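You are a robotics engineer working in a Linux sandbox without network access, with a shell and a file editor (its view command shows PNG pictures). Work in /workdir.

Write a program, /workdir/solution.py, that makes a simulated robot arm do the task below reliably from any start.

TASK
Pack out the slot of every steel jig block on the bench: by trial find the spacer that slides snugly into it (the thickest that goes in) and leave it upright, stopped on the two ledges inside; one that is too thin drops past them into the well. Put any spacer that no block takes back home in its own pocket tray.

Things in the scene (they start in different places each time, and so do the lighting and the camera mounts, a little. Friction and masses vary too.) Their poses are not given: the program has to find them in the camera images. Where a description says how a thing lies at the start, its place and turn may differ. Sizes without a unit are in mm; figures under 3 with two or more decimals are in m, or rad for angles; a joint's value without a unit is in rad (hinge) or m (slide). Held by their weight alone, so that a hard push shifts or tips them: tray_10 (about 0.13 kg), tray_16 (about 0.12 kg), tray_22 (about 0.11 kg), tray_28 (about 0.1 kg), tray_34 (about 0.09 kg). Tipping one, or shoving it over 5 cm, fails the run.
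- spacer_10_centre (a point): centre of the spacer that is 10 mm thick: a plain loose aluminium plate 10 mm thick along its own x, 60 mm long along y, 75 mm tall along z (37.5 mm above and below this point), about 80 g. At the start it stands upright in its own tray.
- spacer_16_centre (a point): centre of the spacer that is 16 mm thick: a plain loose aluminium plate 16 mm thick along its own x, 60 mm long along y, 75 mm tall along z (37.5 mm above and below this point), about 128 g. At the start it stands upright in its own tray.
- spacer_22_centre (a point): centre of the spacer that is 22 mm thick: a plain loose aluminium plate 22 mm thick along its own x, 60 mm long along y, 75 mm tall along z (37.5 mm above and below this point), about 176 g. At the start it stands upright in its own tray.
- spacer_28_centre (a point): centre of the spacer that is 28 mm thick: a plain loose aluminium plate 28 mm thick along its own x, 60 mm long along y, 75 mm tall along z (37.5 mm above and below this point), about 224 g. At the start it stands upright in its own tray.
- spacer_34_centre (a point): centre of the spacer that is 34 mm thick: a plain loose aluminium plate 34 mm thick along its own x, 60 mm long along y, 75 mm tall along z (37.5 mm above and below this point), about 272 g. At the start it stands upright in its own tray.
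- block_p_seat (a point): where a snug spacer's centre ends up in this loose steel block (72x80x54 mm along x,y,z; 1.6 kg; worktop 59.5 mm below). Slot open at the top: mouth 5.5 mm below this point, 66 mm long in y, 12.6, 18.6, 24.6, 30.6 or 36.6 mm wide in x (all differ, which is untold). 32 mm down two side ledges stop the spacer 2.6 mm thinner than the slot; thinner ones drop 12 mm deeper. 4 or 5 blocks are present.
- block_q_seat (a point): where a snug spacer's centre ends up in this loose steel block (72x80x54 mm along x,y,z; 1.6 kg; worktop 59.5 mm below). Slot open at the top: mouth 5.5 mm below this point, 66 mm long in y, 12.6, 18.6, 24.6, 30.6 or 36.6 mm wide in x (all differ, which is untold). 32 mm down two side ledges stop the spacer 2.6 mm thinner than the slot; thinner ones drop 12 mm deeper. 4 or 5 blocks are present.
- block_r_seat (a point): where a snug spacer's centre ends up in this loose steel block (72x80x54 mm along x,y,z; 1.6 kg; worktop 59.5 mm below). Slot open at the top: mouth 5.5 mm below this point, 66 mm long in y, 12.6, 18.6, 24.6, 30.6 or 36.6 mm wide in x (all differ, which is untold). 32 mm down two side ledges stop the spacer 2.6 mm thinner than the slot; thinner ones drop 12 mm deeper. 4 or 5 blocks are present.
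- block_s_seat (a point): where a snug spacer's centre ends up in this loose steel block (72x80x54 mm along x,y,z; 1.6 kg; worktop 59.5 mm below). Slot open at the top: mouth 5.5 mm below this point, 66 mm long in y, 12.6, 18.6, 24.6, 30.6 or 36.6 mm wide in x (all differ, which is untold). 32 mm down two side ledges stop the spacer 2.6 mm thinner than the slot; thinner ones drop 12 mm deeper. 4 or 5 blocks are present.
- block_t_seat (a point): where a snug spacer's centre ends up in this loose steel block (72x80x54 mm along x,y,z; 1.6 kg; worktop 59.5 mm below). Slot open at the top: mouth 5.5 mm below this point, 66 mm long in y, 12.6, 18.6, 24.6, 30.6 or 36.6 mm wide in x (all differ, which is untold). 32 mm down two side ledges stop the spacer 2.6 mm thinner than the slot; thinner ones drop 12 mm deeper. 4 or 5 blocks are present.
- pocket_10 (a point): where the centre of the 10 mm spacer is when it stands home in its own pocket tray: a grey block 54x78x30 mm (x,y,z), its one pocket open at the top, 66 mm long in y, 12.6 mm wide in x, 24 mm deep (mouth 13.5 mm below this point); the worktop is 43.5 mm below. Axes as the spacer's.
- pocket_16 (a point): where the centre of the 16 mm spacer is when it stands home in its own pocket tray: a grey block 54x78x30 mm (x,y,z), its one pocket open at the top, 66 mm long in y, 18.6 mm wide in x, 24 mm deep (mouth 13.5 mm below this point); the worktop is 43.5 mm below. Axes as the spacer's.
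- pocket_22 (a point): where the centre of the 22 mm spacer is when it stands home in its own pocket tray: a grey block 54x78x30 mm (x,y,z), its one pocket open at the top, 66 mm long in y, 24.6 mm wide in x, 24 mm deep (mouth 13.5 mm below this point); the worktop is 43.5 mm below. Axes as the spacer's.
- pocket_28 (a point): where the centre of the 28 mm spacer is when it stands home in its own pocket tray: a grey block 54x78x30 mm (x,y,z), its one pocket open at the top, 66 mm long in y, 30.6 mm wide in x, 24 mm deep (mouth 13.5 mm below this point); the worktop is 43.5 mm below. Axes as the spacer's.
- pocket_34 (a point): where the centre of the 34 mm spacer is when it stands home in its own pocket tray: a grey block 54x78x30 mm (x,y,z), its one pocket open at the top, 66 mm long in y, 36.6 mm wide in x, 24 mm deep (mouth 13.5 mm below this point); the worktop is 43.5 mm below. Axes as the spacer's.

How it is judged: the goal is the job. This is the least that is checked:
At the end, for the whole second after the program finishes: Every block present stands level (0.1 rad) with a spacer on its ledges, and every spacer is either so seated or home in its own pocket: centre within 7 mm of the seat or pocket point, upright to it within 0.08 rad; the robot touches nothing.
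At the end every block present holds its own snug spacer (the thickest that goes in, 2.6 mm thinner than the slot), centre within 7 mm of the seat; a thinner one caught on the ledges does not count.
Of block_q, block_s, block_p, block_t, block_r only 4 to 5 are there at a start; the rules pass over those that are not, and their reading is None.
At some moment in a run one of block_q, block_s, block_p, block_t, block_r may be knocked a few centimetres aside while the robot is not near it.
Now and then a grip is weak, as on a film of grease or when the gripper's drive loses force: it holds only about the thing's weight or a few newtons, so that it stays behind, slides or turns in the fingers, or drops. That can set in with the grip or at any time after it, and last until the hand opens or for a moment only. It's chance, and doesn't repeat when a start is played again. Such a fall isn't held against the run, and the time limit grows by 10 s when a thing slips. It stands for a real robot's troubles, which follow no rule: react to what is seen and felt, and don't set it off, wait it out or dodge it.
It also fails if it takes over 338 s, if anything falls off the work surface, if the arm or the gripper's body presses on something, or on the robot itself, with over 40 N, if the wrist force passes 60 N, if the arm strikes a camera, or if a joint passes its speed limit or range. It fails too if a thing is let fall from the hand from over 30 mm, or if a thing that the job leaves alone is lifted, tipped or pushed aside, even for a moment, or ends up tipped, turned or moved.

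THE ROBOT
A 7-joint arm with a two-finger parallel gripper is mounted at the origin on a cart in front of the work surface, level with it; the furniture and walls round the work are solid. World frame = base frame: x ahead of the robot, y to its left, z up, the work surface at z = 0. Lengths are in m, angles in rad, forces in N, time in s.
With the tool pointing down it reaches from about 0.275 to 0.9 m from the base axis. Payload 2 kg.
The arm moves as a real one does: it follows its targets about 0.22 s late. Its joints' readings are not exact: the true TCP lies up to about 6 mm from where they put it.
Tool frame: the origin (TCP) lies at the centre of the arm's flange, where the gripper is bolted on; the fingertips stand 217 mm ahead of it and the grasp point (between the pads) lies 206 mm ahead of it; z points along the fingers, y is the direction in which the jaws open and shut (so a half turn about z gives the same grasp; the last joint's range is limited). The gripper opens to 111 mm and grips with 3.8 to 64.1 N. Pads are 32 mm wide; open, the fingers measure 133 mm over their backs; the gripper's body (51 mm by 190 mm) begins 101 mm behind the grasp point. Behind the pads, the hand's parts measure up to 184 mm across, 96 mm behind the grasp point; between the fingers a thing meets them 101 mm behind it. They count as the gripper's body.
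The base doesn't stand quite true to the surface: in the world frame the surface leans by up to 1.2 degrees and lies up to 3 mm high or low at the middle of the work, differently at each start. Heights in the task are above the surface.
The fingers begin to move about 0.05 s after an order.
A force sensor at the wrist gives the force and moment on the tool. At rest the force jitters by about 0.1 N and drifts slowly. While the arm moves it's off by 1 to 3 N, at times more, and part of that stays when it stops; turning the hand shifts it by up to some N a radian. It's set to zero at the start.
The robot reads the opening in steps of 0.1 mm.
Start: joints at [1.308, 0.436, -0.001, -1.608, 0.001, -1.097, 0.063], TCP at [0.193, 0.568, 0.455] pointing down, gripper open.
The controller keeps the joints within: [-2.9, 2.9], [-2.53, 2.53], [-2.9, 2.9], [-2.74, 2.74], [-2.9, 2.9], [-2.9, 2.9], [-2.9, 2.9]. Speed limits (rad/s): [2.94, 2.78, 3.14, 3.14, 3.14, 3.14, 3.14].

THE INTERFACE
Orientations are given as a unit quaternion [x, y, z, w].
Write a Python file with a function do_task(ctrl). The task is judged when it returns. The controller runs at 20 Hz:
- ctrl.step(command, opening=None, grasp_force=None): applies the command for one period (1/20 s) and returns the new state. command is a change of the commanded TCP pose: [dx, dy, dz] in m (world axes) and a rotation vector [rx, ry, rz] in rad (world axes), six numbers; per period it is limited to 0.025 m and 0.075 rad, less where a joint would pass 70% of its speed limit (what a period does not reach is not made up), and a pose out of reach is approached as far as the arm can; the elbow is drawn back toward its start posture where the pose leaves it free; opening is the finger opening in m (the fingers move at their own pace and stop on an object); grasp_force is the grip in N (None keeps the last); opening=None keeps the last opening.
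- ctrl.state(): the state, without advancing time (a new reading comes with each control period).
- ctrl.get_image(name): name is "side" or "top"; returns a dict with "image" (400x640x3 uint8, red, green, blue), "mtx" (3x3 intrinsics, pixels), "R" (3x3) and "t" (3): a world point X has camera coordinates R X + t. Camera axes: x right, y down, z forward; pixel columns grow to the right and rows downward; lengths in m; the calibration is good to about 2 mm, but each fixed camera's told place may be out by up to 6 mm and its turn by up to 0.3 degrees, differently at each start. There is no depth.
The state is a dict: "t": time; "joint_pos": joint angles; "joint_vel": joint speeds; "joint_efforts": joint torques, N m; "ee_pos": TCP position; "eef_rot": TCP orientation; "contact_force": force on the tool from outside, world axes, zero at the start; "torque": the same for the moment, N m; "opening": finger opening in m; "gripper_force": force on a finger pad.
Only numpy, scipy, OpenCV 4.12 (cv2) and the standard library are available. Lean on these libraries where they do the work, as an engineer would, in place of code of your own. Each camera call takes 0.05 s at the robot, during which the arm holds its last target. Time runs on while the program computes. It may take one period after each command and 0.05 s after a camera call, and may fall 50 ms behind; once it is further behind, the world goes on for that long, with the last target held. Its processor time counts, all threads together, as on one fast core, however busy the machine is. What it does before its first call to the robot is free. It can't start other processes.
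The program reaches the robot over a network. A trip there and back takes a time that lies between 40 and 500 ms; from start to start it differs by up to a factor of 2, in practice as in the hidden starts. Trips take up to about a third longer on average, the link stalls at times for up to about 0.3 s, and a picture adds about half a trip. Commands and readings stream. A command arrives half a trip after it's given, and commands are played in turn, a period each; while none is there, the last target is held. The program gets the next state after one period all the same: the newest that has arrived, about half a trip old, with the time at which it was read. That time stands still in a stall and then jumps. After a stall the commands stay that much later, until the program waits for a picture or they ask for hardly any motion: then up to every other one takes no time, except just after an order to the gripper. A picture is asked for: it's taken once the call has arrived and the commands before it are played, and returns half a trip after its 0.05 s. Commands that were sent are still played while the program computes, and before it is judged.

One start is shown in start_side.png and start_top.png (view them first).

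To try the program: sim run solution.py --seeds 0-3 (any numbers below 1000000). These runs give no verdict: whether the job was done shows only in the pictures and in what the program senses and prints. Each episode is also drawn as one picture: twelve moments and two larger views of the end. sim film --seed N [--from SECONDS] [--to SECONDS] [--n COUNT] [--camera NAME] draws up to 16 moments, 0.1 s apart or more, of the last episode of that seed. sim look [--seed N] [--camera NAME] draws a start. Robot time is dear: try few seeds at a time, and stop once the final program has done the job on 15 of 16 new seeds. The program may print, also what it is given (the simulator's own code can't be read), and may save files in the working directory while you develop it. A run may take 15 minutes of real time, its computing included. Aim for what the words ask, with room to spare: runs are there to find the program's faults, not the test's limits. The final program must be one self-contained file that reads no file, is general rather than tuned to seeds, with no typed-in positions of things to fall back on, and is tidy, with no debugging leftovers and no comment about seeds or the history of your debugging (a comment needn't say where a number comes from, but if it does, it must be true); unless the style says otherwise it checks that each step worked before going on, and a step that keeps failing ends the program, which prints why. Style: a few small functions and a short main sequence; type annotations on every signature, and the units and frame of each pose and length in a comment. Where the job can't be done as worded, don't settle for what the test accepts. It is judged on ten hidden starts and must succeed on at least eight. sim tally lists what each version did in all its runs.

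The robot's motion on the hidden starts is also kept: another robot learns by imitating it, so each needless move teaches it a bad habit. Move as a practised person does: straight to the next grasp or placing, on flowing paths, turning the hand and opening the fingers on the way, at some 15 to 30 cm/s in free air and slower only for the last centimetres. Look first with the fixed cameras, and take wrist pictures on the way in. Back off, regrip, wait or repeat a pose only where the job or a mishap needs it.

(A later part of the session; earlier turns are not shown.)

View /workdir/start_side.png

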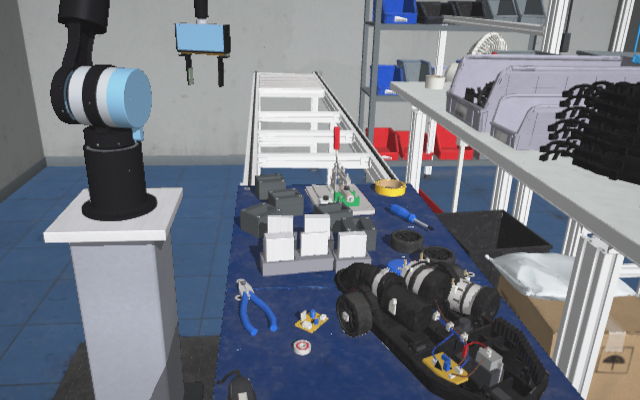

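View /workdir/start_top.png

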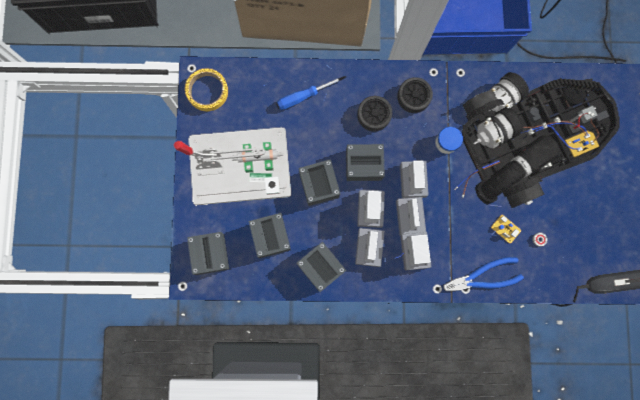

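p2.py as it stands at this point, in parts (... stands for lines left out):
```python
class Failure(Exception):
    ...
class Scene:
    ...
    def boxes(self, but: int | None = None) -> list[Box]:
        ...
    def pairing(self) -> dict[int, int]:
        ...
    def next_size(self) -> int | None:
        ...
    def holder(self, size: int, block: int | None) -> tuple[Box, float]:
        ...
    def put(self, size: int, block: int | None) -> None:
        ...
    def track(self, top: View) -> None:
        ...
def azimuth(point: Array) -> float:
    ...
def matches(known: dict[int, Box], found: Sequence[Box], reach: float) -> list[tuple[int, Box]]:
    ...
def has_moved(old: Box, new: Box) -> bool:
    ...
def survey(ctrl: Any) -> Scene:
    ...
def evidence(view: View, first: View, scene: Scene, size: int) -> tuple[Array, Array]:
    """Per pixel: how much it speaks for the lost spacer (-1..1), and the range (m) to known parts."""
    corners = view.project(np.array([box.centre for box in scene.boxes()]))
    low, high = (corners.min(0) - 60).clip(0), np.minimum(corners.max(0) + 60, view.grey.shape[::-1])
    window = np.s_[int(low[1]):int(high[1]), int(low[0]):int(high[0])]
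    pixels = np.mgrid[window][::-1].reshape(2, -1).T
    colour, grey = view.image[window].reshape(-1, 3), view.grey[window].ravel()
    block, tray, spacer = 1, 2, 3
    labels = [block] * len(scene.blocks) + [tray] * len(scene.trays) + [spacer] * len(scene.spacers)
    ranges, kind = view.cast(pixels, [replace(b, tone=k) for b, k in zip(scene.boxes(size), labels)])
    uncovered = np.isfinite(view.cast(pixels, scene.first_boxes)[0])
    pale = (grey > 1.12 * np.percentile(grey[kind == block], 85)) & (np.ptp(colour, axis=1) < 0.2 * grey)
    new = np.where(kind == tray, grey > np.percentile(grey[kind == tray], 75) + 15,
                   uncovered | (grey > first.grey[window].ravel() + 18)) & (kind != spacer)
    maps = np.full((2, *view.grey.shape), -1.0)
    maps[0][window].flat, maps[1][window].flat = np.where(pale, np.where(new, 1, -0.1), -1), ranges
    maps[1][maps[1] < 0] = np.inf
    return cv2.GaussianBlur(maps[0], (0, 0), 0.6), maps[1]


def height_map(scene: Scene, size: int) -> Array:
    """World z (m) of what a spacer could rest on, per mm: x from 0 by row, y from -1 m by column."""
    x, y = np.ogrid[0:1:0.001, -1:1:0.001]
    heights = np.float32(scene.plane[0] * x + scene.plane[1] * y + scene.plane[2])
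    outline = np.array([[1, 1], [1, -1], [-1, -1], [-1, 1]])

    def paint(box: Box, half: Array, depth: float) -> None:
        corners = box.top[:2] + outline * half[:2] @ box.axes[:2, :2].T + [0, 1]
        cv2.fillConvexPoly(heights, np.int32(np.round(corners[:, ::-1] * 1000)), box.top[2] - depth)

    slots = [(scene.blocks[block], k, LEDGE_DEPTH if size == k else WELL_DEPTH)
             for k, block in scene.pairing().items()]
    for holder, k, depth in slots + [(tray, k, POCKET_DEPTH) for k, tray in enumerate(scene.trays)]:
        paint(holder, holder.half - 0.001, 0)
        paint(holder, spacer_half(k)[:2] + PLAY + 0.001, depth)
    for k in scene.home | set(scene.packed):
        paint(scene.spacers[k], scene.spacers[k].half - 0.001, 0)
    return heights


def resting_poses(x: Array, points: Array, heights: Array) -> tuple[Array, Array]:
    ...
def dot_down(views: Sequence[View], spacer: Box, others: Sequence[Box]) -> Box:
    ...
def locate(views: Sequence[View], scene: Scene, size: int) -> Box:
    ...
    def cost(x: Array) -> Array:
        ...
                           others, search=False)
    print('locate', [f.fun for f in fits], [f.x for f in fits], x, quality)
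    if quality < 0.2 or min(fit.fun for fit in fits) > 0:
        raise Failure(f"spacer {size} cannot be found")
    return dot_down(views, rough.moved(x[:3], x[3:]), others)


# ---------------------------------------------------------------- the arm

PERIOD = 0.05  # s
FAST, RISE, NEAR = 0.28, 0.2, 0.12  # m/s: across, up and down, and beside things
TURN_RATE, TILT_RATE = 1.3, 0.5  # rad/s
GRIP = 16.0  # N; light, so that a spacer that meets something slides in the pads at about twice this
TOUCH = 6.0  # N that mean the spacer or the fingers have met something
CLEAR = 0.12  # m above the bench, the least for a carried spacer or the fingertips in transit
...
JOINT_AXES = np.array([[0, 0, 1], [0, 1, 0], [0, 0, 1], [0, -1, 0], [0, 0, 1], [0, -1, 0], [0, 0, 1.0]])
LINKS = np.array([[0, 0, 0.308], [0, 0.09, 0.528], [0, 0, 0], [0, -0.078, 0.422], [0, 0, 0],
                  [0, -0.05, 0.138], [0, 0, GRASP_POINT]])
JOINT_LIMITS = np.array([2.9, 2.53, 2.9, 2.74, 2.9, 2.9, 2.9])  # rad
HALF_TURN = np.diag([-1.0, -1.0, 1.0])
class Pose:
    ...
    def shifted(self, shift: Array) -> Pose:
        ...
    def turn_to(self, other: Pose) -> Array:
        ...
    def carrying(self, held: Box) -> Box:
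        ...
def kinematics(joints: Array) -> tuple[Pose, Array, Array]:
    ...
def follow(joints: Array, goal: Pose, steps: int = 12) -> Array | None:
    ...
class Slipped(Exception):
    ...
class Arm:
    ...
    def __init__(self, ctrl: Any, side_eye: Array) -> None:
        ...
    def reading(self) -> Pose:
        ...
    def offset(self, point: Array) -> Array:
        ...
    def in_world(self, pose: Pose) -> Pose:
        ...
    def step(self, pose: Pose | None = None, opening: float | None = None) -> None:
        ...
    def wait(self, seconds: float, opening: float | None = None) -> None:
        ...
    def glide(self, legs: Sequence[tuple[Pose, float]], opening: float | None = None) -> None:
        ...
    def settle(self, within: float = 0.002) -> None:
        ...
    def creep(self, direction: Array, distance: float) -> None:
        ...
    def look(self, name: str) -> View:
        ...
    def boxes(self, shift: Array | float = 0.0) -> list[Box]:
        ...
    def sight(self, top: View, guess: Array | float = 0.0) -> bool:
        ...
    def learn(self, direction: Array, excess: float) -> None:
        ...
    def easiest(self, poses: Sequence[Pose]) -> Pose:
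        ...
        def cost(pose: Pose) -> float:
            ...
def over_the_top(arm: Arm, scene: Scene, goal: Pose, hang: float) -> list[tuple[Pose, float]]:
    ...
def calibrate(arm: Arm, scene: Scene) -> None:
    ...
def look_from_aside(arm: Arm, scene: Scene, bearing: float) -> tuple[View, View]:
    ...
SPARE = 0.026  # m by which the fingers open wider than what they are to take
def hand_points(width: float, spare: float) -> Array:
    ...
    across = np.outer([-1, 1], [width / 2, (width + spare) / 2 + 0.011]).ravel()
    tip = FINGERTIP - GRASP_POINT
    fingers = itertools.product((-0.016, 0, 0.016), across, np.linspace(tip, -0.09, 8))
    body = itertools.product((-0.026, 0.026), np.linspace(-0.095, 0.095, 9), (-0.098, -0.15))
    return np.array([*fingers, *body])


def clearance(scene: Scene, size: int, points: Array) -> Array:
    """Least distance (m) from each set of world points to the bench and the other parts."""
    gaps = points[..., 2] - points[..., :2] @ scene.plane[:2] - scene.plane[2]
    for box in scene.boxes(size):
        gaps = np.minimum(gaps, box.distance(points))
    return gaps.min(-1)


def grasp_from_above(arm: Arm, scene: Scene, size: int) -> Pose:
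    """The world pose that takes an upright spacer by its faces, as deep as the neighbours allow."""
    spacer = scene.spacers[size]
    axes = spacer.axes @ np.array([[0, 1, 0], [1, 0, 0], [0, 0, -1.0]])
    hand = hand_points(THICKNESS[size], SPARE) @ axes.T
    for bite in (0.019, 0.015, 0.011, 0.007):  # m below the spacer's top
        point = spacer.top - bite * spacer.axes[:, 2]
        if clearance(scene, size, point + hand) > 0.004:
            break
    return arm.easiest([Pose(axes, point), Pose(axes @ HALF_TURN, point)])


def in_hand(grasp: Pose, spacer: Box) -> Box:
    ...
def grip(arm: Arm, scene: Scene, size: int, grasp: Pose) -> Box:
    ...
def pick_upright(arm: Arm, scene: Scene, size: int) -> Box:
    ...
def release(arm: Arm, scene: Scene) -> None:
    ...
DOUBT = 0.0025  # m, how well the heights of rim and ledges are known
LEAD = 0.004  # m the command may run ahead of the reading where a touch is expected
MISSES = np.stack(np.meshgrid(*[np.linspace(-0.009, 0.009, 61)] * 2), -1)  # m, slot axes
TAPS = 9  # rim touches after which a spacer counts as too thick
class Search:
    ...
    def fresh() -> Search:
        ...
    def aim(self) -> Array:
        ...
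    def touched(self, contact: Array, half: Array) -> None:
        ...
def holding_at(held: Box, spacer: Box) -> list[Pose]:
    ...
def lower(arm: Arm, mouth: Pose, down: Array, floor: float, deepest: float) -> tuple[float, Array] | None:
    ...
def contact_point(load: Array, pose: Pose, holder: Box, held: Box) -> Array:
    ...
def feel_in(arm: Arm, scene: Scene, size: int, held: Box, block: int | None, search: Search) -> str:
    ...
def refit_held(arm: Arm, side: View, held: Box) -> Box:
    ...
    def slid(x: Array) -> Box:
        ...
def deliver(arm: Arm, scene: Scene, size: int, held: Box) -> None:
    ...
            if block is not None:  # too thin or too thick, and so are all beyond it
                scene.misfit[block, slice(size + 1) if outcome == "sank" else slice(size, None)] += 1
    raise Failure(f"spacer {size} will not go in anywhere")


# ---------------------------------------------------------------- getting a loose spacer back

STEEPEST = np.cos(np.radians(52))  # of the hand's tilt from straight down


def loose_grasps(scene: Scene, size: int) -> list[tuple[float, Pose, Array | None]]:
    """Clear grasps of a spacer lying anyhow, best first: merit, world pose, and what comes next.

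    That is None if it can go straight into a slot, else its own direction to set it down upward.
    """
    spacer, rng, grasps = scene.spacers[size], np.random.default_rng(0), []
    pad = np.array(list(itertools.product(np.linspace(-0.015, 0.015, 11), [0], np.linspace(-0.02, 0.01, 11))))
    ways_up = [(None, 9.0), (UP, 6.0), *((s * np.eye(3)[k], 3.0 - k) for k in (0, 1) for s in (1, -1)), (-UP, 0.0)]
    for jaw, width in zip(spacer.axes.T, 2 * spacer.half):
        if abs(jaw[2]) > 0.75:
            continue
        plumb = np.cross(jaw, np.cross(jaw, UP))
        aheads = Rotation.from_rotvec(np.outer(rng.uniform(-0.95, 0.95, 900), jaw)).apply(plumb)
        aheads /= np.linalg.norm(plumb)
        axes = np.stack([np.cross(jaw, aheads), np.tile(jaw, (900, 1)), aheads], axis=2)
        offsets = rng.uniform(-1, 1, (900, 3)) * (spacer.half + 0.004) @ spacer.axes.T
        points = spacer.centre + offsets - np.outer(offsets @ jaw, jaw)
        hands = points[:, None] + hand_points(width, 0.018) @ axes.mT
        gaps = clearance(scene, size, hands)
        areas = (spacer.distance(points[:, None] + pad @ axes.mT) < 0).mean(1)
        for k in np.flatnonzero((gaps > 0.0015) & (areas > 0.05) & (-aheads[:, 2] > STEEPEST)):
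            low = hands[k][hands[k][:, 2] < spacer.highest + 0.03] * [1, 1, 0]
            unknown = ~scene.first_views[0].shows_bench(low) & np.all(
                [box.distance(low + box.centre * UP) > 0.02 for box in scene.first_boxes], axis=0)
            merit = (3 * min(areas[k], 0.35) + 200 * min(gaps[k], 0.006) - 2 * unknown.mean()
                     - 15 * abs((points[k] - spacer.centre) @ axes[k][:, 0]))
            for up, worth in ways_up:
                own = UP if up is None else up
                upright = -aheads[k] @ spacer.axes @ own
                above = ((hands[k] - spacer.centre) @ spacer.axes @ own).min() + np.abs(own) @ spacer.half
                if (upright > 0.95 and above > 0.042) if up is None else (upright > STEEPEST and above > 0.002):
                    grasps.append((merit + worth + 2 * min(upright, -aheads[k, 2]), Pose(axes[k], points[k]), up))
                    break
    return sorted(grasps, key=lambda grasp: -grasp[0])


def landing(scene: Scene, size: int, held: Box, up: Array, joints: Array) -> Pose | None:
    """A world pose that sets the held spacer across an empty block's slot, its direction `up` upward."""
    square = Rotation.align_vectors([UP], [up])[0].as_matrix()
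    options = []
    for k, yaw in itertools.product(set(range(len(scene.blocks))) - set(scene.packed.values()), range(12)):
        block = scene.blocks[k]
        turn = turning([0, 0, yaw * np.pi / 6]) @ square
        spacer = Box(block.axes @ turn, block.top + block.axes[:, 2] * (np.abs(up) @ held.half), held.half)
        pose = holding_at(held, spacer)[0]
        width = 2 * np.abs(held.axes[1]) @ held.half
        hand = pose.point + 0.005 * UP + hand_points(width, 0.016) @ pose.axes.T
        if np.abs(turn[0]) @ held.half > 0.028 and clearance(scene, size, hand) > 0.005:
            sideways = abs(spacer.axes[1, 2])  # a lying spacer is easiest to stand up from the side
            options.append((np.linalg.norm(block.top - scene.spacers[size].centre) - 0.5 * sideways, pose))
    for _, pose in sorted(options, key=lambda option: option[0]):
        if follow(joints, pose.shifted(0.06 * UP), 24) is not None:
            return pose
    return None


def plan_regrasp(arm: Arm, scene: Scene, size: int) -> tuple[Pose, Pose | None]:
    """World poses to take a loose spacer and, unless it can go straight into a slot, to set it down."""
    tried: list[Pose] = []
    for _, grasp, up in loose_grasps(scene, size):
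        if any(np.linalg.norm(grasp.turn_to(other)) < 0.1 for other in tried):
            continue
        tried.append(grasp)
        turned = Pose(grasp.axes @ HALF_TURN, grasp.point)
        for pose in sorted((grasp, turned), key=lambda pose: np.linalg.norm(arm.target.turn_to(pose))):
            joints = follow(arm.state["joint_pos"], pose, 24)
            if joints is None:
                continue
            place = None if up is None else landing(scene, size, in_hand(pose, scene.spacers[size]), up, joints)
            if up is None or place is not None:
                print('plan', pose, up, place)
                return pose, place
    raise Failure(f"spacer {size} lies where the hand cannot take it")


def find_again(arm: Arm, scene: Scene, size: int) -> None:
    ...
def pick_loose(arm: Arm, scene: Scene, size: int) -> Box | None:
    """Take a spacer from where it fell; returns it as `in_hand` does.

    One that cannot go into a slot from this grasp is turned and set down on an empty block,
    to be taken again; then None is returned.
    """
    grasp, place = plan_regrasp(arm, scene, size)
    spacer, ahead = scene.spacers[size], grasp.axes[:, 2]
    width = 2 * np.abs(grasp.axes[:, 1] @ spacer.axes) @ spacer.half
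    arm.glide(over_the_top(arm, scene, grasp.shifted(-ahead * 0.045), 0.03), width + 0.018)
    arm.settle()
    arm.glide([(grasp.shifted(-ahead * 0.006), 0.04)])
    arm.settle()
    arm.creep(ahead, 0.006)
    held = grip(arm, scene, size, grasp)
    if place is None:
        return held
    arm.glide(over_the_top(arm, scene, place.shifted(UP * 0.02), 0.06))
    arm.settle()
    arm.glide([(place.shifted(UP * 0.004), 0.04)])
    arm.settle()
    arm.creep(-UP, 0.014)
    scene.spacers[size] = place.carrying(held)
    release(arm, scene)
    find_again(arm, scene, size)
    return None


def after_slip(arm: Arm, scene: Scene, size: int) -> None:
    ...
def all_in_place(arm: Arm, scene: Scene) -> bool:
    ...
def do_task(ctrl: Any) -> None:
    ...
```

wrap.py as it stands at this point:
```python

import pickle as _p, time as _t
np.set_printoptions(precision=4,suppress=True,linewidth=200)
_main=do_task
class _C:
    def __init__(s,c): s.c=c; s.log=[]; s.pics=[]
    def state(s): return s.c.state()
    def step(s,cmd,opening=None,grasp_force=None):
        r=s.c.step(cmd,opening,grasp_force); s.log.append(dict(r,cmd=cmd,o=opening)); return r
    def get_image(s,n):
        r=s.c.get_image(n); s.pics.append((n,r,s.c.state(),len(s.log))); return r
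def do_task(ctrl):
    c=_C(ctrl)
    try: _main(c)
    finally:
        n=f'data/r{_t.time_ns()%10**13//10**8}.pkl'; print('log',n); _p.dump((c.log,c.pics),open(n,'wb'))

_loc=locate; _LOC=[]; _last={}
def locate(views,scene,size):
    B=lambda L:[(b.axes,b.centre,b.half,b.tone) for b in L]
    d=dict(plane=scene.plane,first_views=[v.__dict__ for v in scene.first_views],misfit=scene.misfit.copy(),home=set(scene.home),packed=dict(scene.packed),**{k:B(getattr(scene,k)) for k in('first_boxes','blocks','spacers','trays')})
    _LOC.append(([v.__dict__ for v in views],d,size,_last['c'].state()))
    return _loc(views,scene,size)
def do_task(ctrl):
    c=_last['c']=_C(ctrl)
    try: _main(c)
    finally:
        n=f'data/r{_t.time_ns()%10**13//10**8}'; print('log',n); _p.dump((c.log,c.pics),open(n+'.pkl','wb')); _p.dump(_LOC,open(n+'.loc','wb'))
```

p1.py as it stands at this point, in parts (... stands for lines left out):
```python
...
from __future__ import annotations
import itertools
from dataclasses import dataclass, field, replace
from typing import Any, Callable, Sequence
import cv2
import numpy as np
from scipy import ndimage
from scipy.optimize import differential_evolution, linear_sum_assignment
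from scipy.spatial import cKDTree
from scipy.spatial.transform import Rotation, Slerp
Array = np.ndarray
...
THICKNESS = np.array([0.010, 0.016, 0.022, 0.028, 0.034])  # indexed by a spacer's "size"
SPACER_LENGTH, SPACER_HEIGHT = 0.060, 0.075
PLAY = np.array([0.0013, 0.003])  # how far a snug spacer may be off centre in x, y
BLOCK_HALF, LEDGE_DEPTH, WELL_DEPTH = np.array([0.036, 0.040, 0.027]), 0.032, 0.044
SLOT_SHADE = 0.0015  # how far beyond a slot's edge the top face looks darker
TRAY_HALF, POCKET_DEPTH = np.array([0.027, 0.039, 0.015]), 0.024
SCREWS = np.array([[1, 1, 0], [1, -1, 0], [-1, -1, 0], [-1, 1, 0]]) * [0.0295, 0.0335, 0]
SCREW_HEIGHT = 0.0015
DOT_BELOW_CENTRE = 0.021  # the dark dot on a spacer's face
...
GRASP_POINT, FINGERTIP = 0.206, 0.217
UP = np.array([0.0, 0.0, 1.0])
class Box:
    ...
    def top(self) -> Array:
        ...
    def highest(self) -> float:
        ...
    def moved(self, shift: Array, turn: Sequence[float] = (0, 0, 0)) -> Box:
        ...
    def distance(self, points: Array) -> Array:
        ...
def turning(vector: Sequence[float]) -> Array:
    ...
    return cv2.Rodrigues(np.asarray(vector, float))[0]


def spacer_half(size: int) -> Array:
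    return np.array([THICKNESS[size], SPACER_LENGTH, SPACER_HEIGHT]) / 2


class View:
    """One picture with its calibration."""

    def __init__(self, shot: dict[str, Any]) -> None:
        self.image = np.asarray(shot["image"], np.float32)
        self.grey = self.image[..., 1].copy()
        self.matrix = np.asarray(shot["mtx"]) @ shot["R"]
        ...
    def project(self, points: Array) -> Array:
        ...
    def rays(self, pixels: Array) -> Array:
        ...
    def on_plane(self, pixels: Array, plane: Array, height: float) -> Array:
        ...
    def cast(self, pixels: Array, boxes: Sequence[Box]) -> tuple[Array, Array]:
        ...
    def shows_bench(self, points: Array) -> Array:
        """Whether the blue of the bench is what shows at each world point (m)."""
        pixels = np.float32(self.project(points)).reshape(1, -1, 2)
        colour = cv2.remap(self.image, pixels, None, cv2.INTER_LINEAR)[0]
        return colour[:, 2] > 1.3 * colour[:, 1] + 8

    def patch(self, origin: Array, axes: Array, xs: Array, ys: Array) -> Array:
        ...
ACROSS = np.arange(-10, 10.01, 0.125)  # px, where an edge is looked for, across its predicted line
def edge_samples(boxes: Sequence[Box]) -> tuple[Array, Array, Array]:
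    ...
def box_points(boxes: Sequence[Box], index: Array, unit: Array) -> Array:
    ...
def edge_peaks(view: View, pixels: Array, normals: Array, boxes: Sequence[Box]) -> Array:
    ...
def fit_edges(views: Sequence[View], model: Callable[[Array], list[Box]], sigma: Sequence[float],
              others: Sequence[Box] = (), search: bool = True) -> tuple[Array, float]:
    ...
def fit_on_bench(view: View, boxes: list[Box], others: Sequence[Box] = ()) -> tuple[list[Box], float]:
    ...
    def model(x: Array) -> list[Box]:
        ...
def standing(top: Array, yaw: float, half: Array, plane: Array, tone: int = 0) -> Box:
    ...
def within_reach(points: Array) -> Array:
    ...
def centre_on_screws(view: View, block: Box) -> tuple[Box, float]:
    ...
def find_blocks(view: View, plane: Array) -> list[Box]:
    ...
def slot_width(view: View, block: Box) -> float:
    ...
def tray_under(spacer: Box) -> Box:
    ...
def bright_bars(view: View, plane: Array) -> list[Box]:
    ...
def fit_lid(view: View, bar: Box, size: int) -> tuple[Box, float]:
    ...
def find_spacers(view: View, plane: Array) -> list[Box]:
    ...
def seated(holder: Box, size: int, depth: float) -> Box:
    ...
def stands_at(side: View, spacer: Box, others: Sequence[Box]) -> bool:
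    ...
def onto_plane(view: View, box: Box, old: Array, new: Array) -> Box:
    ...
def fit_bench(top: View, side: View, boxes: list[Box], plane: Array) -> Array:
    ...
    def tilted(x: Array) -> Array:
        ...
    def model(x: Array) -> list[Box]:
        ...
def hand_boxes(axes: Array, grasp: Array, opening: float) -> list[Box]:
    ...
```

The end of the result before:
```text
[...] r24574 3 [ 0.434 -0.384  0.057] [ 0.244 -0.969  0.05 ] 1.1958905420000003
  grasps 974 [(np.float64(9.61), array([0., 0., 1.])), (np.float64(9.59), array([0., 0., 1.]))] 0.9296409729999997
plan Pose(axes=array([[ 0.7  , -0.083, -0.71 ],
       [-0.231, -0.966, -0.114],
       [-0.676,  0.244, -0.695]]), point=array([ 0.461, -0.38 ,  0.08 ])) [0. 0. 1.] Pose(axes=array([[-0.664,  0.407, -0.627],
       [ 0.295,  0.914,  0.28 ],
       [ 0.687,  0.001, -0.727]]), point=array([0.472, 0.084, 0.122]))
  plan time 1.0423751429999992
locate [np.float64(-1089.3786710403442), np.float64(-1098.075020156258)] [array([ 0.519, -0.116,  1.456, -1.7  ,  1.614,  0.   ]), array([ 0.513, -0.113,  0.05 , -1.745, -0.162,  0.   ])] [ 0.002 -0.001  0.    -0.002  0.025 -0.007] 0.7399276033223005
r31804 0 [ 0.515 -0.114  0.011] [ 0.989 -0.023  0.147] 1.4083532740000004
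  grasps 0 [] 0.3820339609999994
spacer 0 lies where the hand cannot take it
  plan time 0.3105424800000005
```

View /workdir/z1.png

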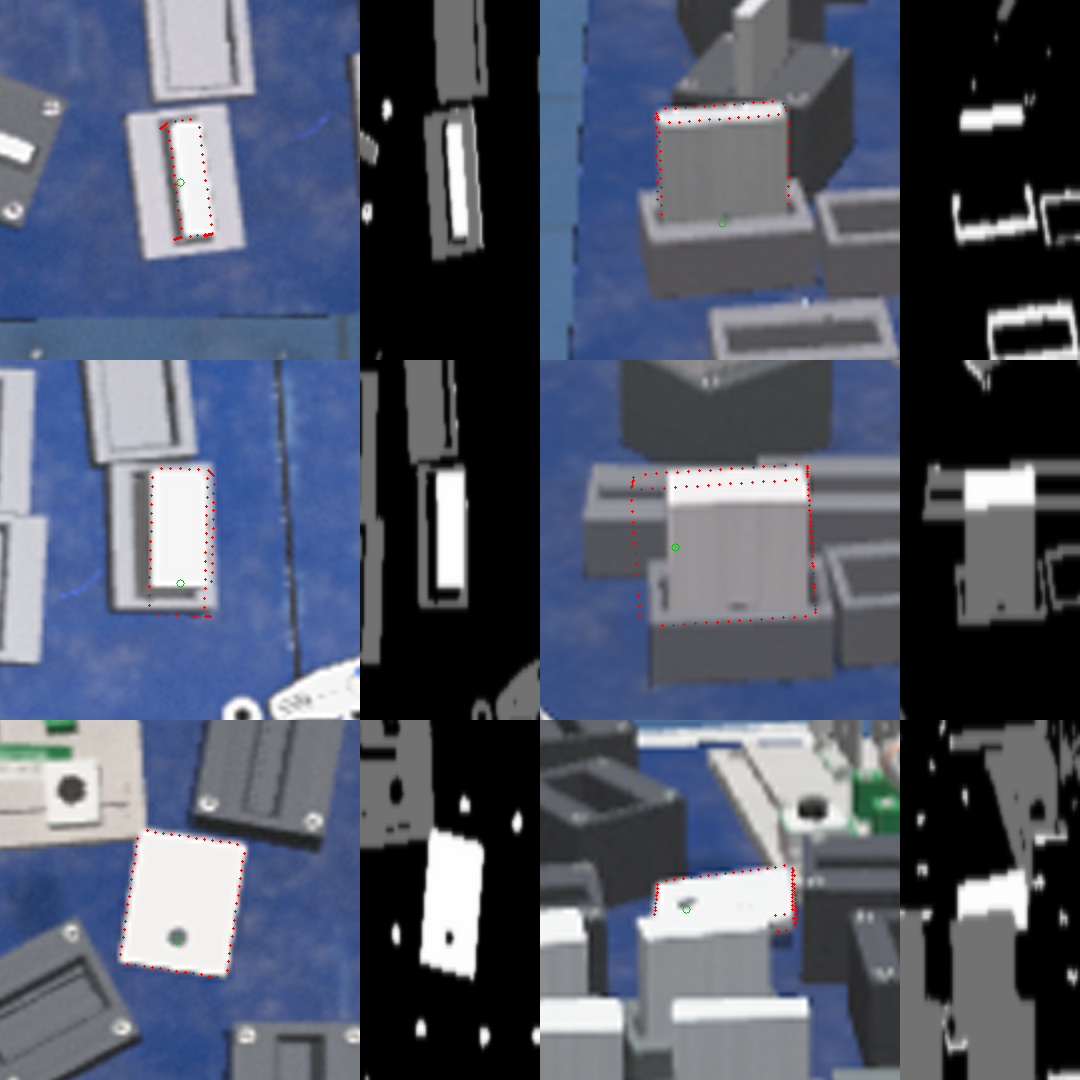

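```bash
cd /workdir; python3 - <<'E'
s=open('p2.py').read()
a=s.index("    uncovered = np.isfinite");b=s.index("def height_map")
s=s[:a]+'''    before = first.image[window].reshape(-1, 3)
    was_bench = is_blue(before) | np.isfinite(view.cast(pixels, scene.first_boxes)[0])
    steel, plastic = (np.percentile(grey[kind == k], 92) for k in (block, tray))
    score = np.select(
        [(np.ptp(colour, axis=1) > 0.2 * grey) | (grey < 0.7 * steel), kind == spacer,
         kind == tray, kind == block, was_bench | (grey > before[:, 1] + 18)],
        [-1, 0, np.where(grey > plastic + 12, 1, -0.1), np.where(grey > 1.15 * steel, 1, -0.3), 1], -0.3)
    scores, depths = np.full(view.grey.shape, -1.0), np.full(view.grey.shape, np.inf)
    scores[window].flat, depths[window].flat = score, ranges
    return cv2.GaussianBlur(scores, (0, 0), 0.6), depths


'''+s[b:]
a=s.index("def locate");b=s.index("# ---------------------------------------------------------------- the arm")
s=s[:a]+'''def coverage(view: View, maps: tuple[Array, Array], axes: Array, centres: Array, half: Array) -> Array:
    """The evidence (px) within the outline of a box, for each of many world poses (m)."""
    scores, depths = maps
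    face = list(itertools.product(np.linspace(-5 / 6, 5 / 6, 6), repeat=2))
    faces = np.vstack([np.insert(face, axis, 1, axis=1) for axis in range(3)]) * half
    sight = np.einsum("ni,nij->nj", view.eye - centres, axes)
    areas = 4 * half.prod() / half * np.abs(sight) * view.focal**2 / np.linalg.norm(sight, axis=1)[:, None]**3
    points = centres[:, None] + faces @ (axes * np.sign(sight)[:, None]).mT
    u, v = np.int32(view.project(points) + 0.5).clip(0, np.array(scores.shape[::-1]) - 1).T
    seen = depths[v, u] > np.linalg.norm(points - view.eye, axis=2).T - 0.004
    return ((scores[v, u] * seen).reshape(3, len(face), -1).mean(1) * areas.T).sum(0)


def locate(views: Sequence[View], scene: Scene, size: int) -> Box:
    """The pose of a lost spacer: resting on something, and covering the pixels that speak for it."""
    maps = [evidence(view, first, scene, size) for view, first in zip(views, scene.first_views)]
    heights, half, others = height_map(scene, size), spacer_half(size), scene.boxes(size)
    lattice = np.array(list(itertools.product((-1, 1), np.linspace(-1, 1, 7), np.linspace(-1, 1, 9)))) * half

    def covered(axes: Array, centres: Array) -> Array:
        return sum(coverage(view, pair, axes, centres, half) for view, pair in zip(views, maps))

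    def cost(x: Array) -> Array:
        axes, centres = resting_poses(x, lattice, heights)
        return 1500 * centres[:, 2] + 4000 * x[5].clip(0) - covered(axes, centres)

    guesses = [scene.spacers[size], seated(scene.trays[size], size, POCKET_DEPTH)]
    guesses += [seated(block, size, depth) for k, block in enumerate(scene.blocks)
                for depth in (LEDGE_DEPTH, WELL_DEPTH) if k not in scene.packed.values()]
    rng = np.random.default_rng(0)
    spots = views[0].on_plane(np.argwhere(cv2.blur(maps[0][0], (3, 3)) > 0.6)[:, ::-1], scene.plane, 0.04)
    spots = np.r_[spots[within_reach(spots)], [guesses[0].centre]]
    quarter = np.pi / 2
    for tip, spread in (((quarter, 0), 0.1), ((0, quarter), 0.1), ((0, 0), 0.1), ((0, 0), quarter)):
        starts = np.c_[rng.choice(spots, 2000)[:, :2] + rng.normal(0, 0.006, (2000, 2)),
                       rng.uniform(-1, 1, (2000, 3)) * [np.pi, spread, spread] + [0, *tip], np.zeros(2000)]
        starts = starts[np.argsort(cost(starts.T))[:50]]
        bounds = np.c_[starts.min(0), starts.max(0)] + np.outer([0.02, 0.02, 0.3, 0.3, 0.3, 0.03], [-1, 1])
        x = differential_evolution(cost, bounds, strategy="randtobest1bin", maxiter=60, init=starts, tol=0,
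                                   recombination=0.9, polish=False, updating="deferred", vectorized=True,
                                   seed=0).x
        (axes,), (centre,) = resting_poses(x[:, None], lattice, heights)
        guesses.append(Box(axes, centre, half))
    fits = []
    for guess in guesses:
        x, quality = fit_edges(views, lambda x: [guess.moved(x[:3], x[3:])], [0.002] * 3 + [0.05] * 3,
                               others, search=False)
        box = guess.moved(x[:3], x[3:])
        fits.append((quality + covered(box.axes[None], box.centre[None])[0] / 1200, box))
    print('locate', np.round([f[0] for f in fits], 2))
    merit, box = max(fits, key=lambda fit: fit[0])
    if merit < 0.5:
        raise Failure(f"spacer {size} cannot be found")
    return dot_down(views, box, others)


'''+s[b:]
a=s.index("def loose_grasps");b=s.index("def landing")
s=s[:a]+'''def clear_grasps(scene: Scene, size: int, jaw: int) -> tuple[Array, Array, Array, Array]:
    """Random grasps along one of a spacer's own axes that touch nothing else.

    Returns their tool axes, grasp points and hand points (m, world frame), and their merits.
    """
    spacer, rng, count = scene.spacers[size], np.random.default_rng(0), 5000
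    across = spacer.axes[:, jaw]
    plumb = np.cross(across, np.cross(across, UP) + 1e-9)
    ahead = Rotation.from_rotvec(np.outer(rng.uniform(-0.9, 0.9, count), across)).apply(plumb)
    ahead /= np.linalg.norm(plumb)
    axes = np.stack([np.cross(across, ahead), np.tile(across, (count, 1)), ahead], axis=2)
    offsets = rng.uniform(-1, 1, (count, 3)) * (spacer.half + 0.008) * (np.arange(3) != jaw)
    points = spacer.centre + offsets @ spacer.axes.T - ahead * rng.uniform(0, 0.018, (count, 1))
    pad = np.array(list(itertools.product(np.linspace(-0.015, 0.015, 11), [0], np.linspace(-0.02, 0.01, 11))))
    areas = (spacer.distance(points[:, None] + pad @ axes.mT) < 0).mean(1)
    hands = points[:, None] + hand_points(2 * spacer.half[jaw], LOOSE_SPARE) @ axes.mT
    gaps = np.where((areas > 0.05) & (-ahead[:, 2] > STEEPEST), clearance(scene.plane, [], hands), 0)
    keep = np.flatnonzero(gaps > 0.0015)[:1200]
    gaps[keep] = clearance(scene.plane, scene.boxes(size), hands[keep])
    keep = keep[gaps[keep] > 0.0015]
    lever = np.abs(((points - spacer.centre) * axes[..., 0]).sum(1))
    merits = 3 * areas.clip(max=0.35) + 200 * gaps.clip(max=0.006) - 15 * lever
    return axes[keep], points[keep], hands[keep], merits[keep] - 2 * over_clutter(scene, hands[keep])


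def over_clutter(scene: Scene, points: Array) -> Array:
    """For each set of world points (m), the share that is low over things of unknown height."""
    first = scene.first_views[0]
    clutter = ~is_blue(first.image)
    for box in scene.first_boxes:
        corners = box.centre + list(itertools.product((-1, 1), repeat=3)) * (box.half + 0.004) @ box.axes.T
        clutter &= cv2.fillConvexPoly(np.zeros(clutter.shape, np.uint8),
                                      cv2.convexHull(np.int32(first.project(corners))), 1) == 0
    u, v = np.int32(first.project(points)).clip(0, np.array(clutter.shape[::-1]) - 1).T
    return (clutter[v, u].T * (1 - points[..., 2] / CLEAR).clip(0)).mean(-1)


def loose_grasps(scene: Scene, size: int) -> list[tuple[float, Pose, Array | None]]:
    """Grasps of a spacer lying anyhow, best first: merit, world pose, and what can come next.

    That is None if it can go straight into a slot, else its own direction to set it down upward.
    """
    spacer, grasps = scene.spacers[size], []
    x, y, z = np.eye(3)
    for jaw in np.flatnonzero(np.abs(spacer.axes[2]) < 0.75):
        axes, points, hands, merits = clear_grasps(scene, size, jaw)
        for up, worth in ((None, 9), (z, 6), (x, 3), (-x, 3), (y, 2), (-y, 2), (-z, 0)):
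            own, least, room = (z, 0.95, 0.042) if up is None else (up, STEEPEST, 0.002)
            upright = -axes[..., 2] @ spacer.axes @ own
            above = ((hands - spacer.centre) @ spacer.axes @ own).min(1) + np.abs(own) @ spacer.half
            for k in np.flatnonzero((upright > least) & (above > room)):
                merit = merits[k] + worth + 2 * min(upright[k], -axes[k, 2, 2])
                grasps.append((merit, Pose(axes[k], points[k]), up))
    return sorted(grasps, key=lambda grasp: -grasp[0])


'''+s[b:]
a=s.index("def clearance");b=s.index("def grasp_from_above")
s=s[:a]+'''def clearance(plane: Array, boxes: Sequence[Box], points: Array) -> Array:
    """Least distance (m) from each set of world points to the bench plane and the boxes."""
    gaps = points[..., 2] - points[..., :2] @ plane[:2] - plane[2]
    for box in boxes:
        gaps = np.minimum(gaps, box.distance(points))
    return gaps.min(-1)


'''+s[b:]
s=s.replace("clearance(scene, size, ","clearance(scene.plane, scene.boxes(size), ")
s=s.replace("width + 0.018","width + LOOSE_SPARE").replace("STEEPEST = np","LOOSE_SPARE = 0.018  # m, as SPARE\nSTEEPEST = np")
s=s.replace('''    tried: list[Pose] = []''','''    tried: list[tuple[Pose, Array | None]] = []''').replace('''if any(np.linalg.norm(grasp.turn_to(other)) < 0.1 for other in tried):''','''if any(way is up and (other.axes * grasp.axes).sum() > 2.99 for other, way in tried):''').replace("tried.append(grasp)","tried.append((grasp, up))")
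open('p2.py','w').write(s)
s=open('p1.py').read()
a=s.index("        colour = cv2.remap(self.image, pixels, None, cv2.INTER_LINEAR)[0]");b=s.index("    def patch")
s=s[:a]+"        return is_blue(cv2.remap(self.image, pixels, None, cv2.INTER_LINEAR)[0])\n\n"+s[b:]
s=s.replace("class View:",'''def is_blue(colours: Array) -> Array:
    """Whether RGB colours are the bench's deep blue."""
    return colours[..., 2] > 1.3 * colours[..., 1] + 8


class View:''')
open('p1.py','w').write(s)
E
OMP_NUM_THREADS=1 python3 replay.py r24677 r24574 r31804
cat p1.py p2.py drop.py wrap.py > dev.py; sim run dev.py --seeds 12-14 | grep -v sight
```

```text
locate [0.78 0.9  0.08 0.11 0.37 0.3  0.87 0.86]
r24677 1 [ 0.392 -0.271  0.034] [ 0.034  0.023 -0.999] 1.820421498
  grasps 1485 [(np.float64(6.06), array([-1., -0., -0.])), (np.float64(5.97), array([-1., -0., -0.]))] 0.8454095380000002
plan Pose(axes=array([[ 0.085, -0.995, -0.05 ],
       [-0.718, -0.096,  0.689],
       [-0.691, -0.023, -0.723]]), point=array([ 0.393, -0.286,  0.048])) [-1. -0. -0.] Pose(axes=array([[ 0.016, -0.999,  0.047],
       [-0.663, -0.046, -0.747],
       [ 0.749, -0.019, -0.663]]), point=array([0.448, 0.119, 0.067]))
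  plan time 0.8420890069999998
locate [ 0.65  0.69  0.01 -0.03  0.31  0.58  0.63  0.48]
r24574 3 [ 0.44  -0.377  0.045] [0.03  0.02  0.999] 1.219385259
  grasps 1900 [(np.float64(13.25), None), (np.float64(13.25), None)] 0.8282267170000006
plan Pose(axes=array([[ 0.051,  0.998, -0.02 ],
       [ 0.999, -0.052, -0.01 ],
       [-0.011, -0.02 , -1.   ]]), point=array([ 0.44 , -0.376,  0.071])) None None
  plan time 0.8621299899999997
locate [-0.29 -0.14  0.11  0.06  0.12  0.15 -0.11 -0.07  0.15  0.19  0.04  0.13  1.68  0.66  0.96  1.63]
r31804 0 [ 0.515 -0.114  0.012] [-0.989  0.012  0.146] 1.8850312989999995
  grasps 104 [(np.float64(8.26), array([0., 0., 1.])), (np.float64(8.21), array([0., 0., 1.]))] 0.647499539
plan Pose(axes=array([[ 0.788, -0.133, -0.601],
       [-0.098, -0.991,  0.091],
       [-0.608, -0.012, -0.794]]), point=array([ 0.512, -0.114,  0.021])) [0. 0. 1.] Pose(axes=array([[ 0.55 , -0.623,  0.557],
       [-0.441, -0.782, -0.439],
       [ 0.709, -0.004, -0.705]]), point=array([ 0.584, -0.155,  0.091]))
  plan time 0.6590039999999995
seed 12: ran (85.19 s, 3.59 s of it while the program computed)
  peaks (forces smoothed over 0.04 s; joint_speed as a share of its limit): {'wrist_N': 31.5, 'joint_speed': 0.45}
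  printed:
    slot widths as seen, mm: [37.4 31.4 26.  14.8 19.8]
    DROP at [ 0.5177 -0.1864  0.1719]
    spacer 0 slipped 8.4167
    stands [0.171  9.0218] 0.3232647240555821
    locate [-0.29 -0.15  0.12  0.06  0.12  0.19 -0.1  -0.07  0.17  0.2   0.04  0.13  1.69  0.51  0.79  1.68]
    plan Pose(axes=array([[ 0.8129,  0.0273, -0.5818],
           [ 0.0265, -0.9996, -0.0098],
           [-0.5818, -0.0074, -0.8133]]), point=array([ 0.5002, -0.1606,  0.0211])) [0. 0. 1.] Pose(axes=array([[-0.558 ,  0.4814, -0.6759],
           [ 0.3054,  0.8765,  0.3721],
           [ 0.7716,  0.0012, -0.6361]]), point=array([ 0.4192, -0.1887,  0.1024]))
    block 4 has moved
    locate [ 0.54 -0.16  0.06  0.1   0.1   0.14  0.07  0.08  0.14  0.19  0.05  0.1   0.09  0.4   0.56  0.57]
    plan Pose(axes=array([[ 0.4844,  0.8666,  0.1195],
           [ 0.87  , -0.4916,  0.0382],
           [ 0.0918,  0.0855, -0.9921]]), point=array([ 0.4027, -0.19  ,  0.1283])) None None
    lower [-0. -0.] (np.float64(-0.007641684188116265), array([ 0.6419, -2.0677, 15.4176, -0.6548, -0.2483, -0.0003])) 42.0667
    stands [-1.0033  1.9976] 0.32247080741393735
    spacer 0, block 3: caught
    refit [ 0.0049  0.0037 -0.0551] 0.7155974730404345
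    lower [-0. -0.] (np.float64(0.030306821827522704), array([-0.0485, -4.5414, 11.6795, -1.0639, -0.019 , -0.0019])) 48.7417
    spacer 0, block 3: seated
    lower [-0. -0.] (np.float64(0.03235216688582862), array([-5.0046,  3.8044, 32.2741,  0.6824,  1.0408,  0.0486])) 56.775
    spacer 3, block 1: seated
    lower [-0. -0.] (np.float64(0.03349816318666897), array([-1.1546,  1.2328, 11.9394,  0.3185,  0.3802, -0.0033])) 64.7833
    spacer 1, block 4: seated
    spacer 4 slipped 68.5583
    stands [-0.5539  0.5104] 0.8180426632298405
    lower [-0. -0.] (np.float64(0.033714995723712934), array([-1.5005,  1.4554, 13.9147,  0.276 ,  0.5436, -0.0277])) 75.05
    spacer 4, block 0: seated
    lower [-0. -0.] (np.float64(0.0317764811772011), array([-3.4428,  3.8777, 31.1033,  1.1253,  0.723 ,  0.0296])) 82.175
    spacer 2, block 2: seated
    stands [-0.7549 -4.6337] 0.6115625638150077
    DOUBT 0
    stands [-0.8872 -1.4439] 0.7300208773233229
    stands [-0.9003 -0.1738] 0.7752678631598268
    stands [-1.1759 -0.3469] 0.703300521270495
    stands [ 1.0698 -0.8487] 0.7618441883718339
    every block is packed
    log data/r33780
seed 13: stopped at 14.41 s: the force at the wrist passed 60 N (14.41 s, 1.6 s of it while the program computed)
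  peaks (forces smoothed over 0.04 s; joint_speed as a share of its limit): {'wrist_N': 67.09, 'joint_speed': 0.33}
  printed:
    slot widths as seen, mm: [25.6 13.4 19.  33.  37.2]
    DROP at [ 0.4241 -0.1108  0.1759]
    spacer 2 slipped 8.625
    stands [1.3485 3.5435] 0.18071288333728014
    locate [-0.28 -0.28 -0.06 -0.03 -0.1  -0.14  0.02  0.02 -0.03 -0.03 -0.32 -0.22  1.69  0.97  0.96  1.68]
    plan Pose(axes=array([[ 0.6431,  0.3514, -0.6804],
           [ 0.267 , -0.9356, -0.2308],
           [-0.7177, -0.0332, -0.6956]]), point=array([0.519, 0.011, 0.029])) [0. 0. 1.] Pose(axes=array([[-0.4158,  0.7967, -0.4385],
           [ 0.5563,  0.6043,  0.5704],
           [ 0.7194, -0.0068, -0.6945]]), point=array([ 0.4585, -0.0791,  0.1158]))
    log data/r33135
seed 14: ran (80.74 s, 2.92 s of it while the program computed)
  peaks (forces smoothed over 0.04 s; joint_speed as a share of its limit): {'wrist_N': 31.83, 'joint_speed': 0.53}
  printed:
    slot widths as seen, mm: [23.8 13.2 35.8 30.2 18.6]
    DROP at [0.4111 0.0373 0.1695]
    spacer 0 slipped 8.3417
    stands [-0.2007  2.5707] 0.05497953774378009
    locate [-0.19 -0.1   0.02  0.09  0.16  0.2   0.29  0.27 -0.05  0.02 -0.18 -0.09  1.07  1.07  1.02  1.36]
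    plan Pose(axes=array([[ 0.3325, -0.913 , -0.2362],
           [-0.66  , -0.0464, -0.7498],
           [ 0.6737,  0.4053, -0.618 ]]), point=array([0.4702, 0.1009, 0.056 ])) None None
    lower [-0. -0.] (np.float64(-0.006240646810363645), array([ 2.509 , -2.3153, 18.5536,  0.234 ,  0.3671,  0.0183])) 23.35
    contact [ 7.2357 17.6054]
    lower [-2.1 -0. ] (np.float64(-0.0030174003151950185), array([ 1.4587, -2.1158, 14.7808,  0.2694,  0.2323,  0.0175])) 24.3
    contact [ 7.0925 -0.0245]
    spacer 0, block 1: refused
    refit [-0.0006  0.0036  0.0034] 0.5154983767024719
    lower [-0. -0.] (np.float64(0.0007873676553280209), array([ 0.3842, -2.2837, 10.7261,  0.0258,  0.4148,  0.0747])) 28.8333
    contact [11.6008  2.2846]
    lower [-2.1 -0. ] (np.float64(0.0015212516583975582), array([ 0.4548, -2.9276, 11.9436, -0.1076,  0.473 ,  0.1111])) 30.75
    contact [10.5566  5.0444]
    spacer 0, block 1: refused
    refit [ 0.0022 -0.0017 -0.3205] 0.4699032990082817
    lower [-0. -0.] (np.float64(-0.0023517012186668623), array([-1.9973, -0.8867, 28.4468, -0.5766,  0.5053, -0.0099])) 35.2583
    contact [-8.9494  6.4731]
    lower [ 2.1 -0. ] (np.float64(-0.0016653096026865068), array([-3.238 , -0.4071, 22.6877, -0.2958,  0.6175, -0.0578])) 36.3667
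    contact [-12.879   -4.3572]
    spacer 0, block 1: refused
    refit [0.0049 0.0007 0.0532] 0.7445050771122257
    lower [-0. -0.] (np.float64(-0.0003998532189170097), array([-0.5327, -1.5274,  9.9514, -0.2483,  0.1278,  0.0053])) 40.625
    contact [  8.6037 -11.9719]
    lower [-2.1 -0. ] (np.float64(0.03155726617019583), array([-4.0896, -0.2821, 30.6436, -0.0966,  1.0237, -0.0474])) 42.7
    spacer 0, block 1: seated
    lower [-0. -0.] (np.float64(0.03183159851262192), array([-4.2254,  2.0052, 31.8783,  0.3512,  1.0757, -0.0102])) 50.4417
    spacer 4, block 2: seated
    spacer 3, block 3: astray
    spacer 3 slipped 54.1417
    stands [-0.9218 -0.29  ] 0.8240638099919092
    spacer 3, block 3: astray
    block 3 has moved
    refit [-0.0005  0.0085  0.0366] 0.6109911685554783
    lower [-0. -0.] None 63.425
    stands [-0.2686  0.0286] 0.6479236527758906
    spacer 3, block 3: seated
    lower [-0. -0.] (np.float64(0.03173170392140993), array([-3.3286,  3.8066, 32.6909,  0.7388,  0.8423, -0.0048])) 70.825
    spacer 2, block 0: seated
    lower [-0. -0.] (np.float64(0.03130694583927427), array([-2.8005,  3.6685, 20.4022,  0.9289,  0.6993,  0.0112])) 77.6917
    spacer 1, block 4: seated
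    stands [ 0.1642 -1.2334] 0.5731503376999897
    stands [0.3355 0.4119] 0.7095103635252282
    stands [ 0.0372 -0.8715] 0.7789449761019539
    stands [-0.4149  0.1497] 0.619242781979098
    stands [ 0.4334 -0.9909] 0.5216073778768496
    every block is packed
    log data/r33792
seed 12 drawn, picture: /workdir/pics/film_29_12.png
seed 13 drawn, picture: /workdir/pics/film_29_13.png
seed 14 drawn, picture: /workdir/pics/film_29_14.png
3 run
```

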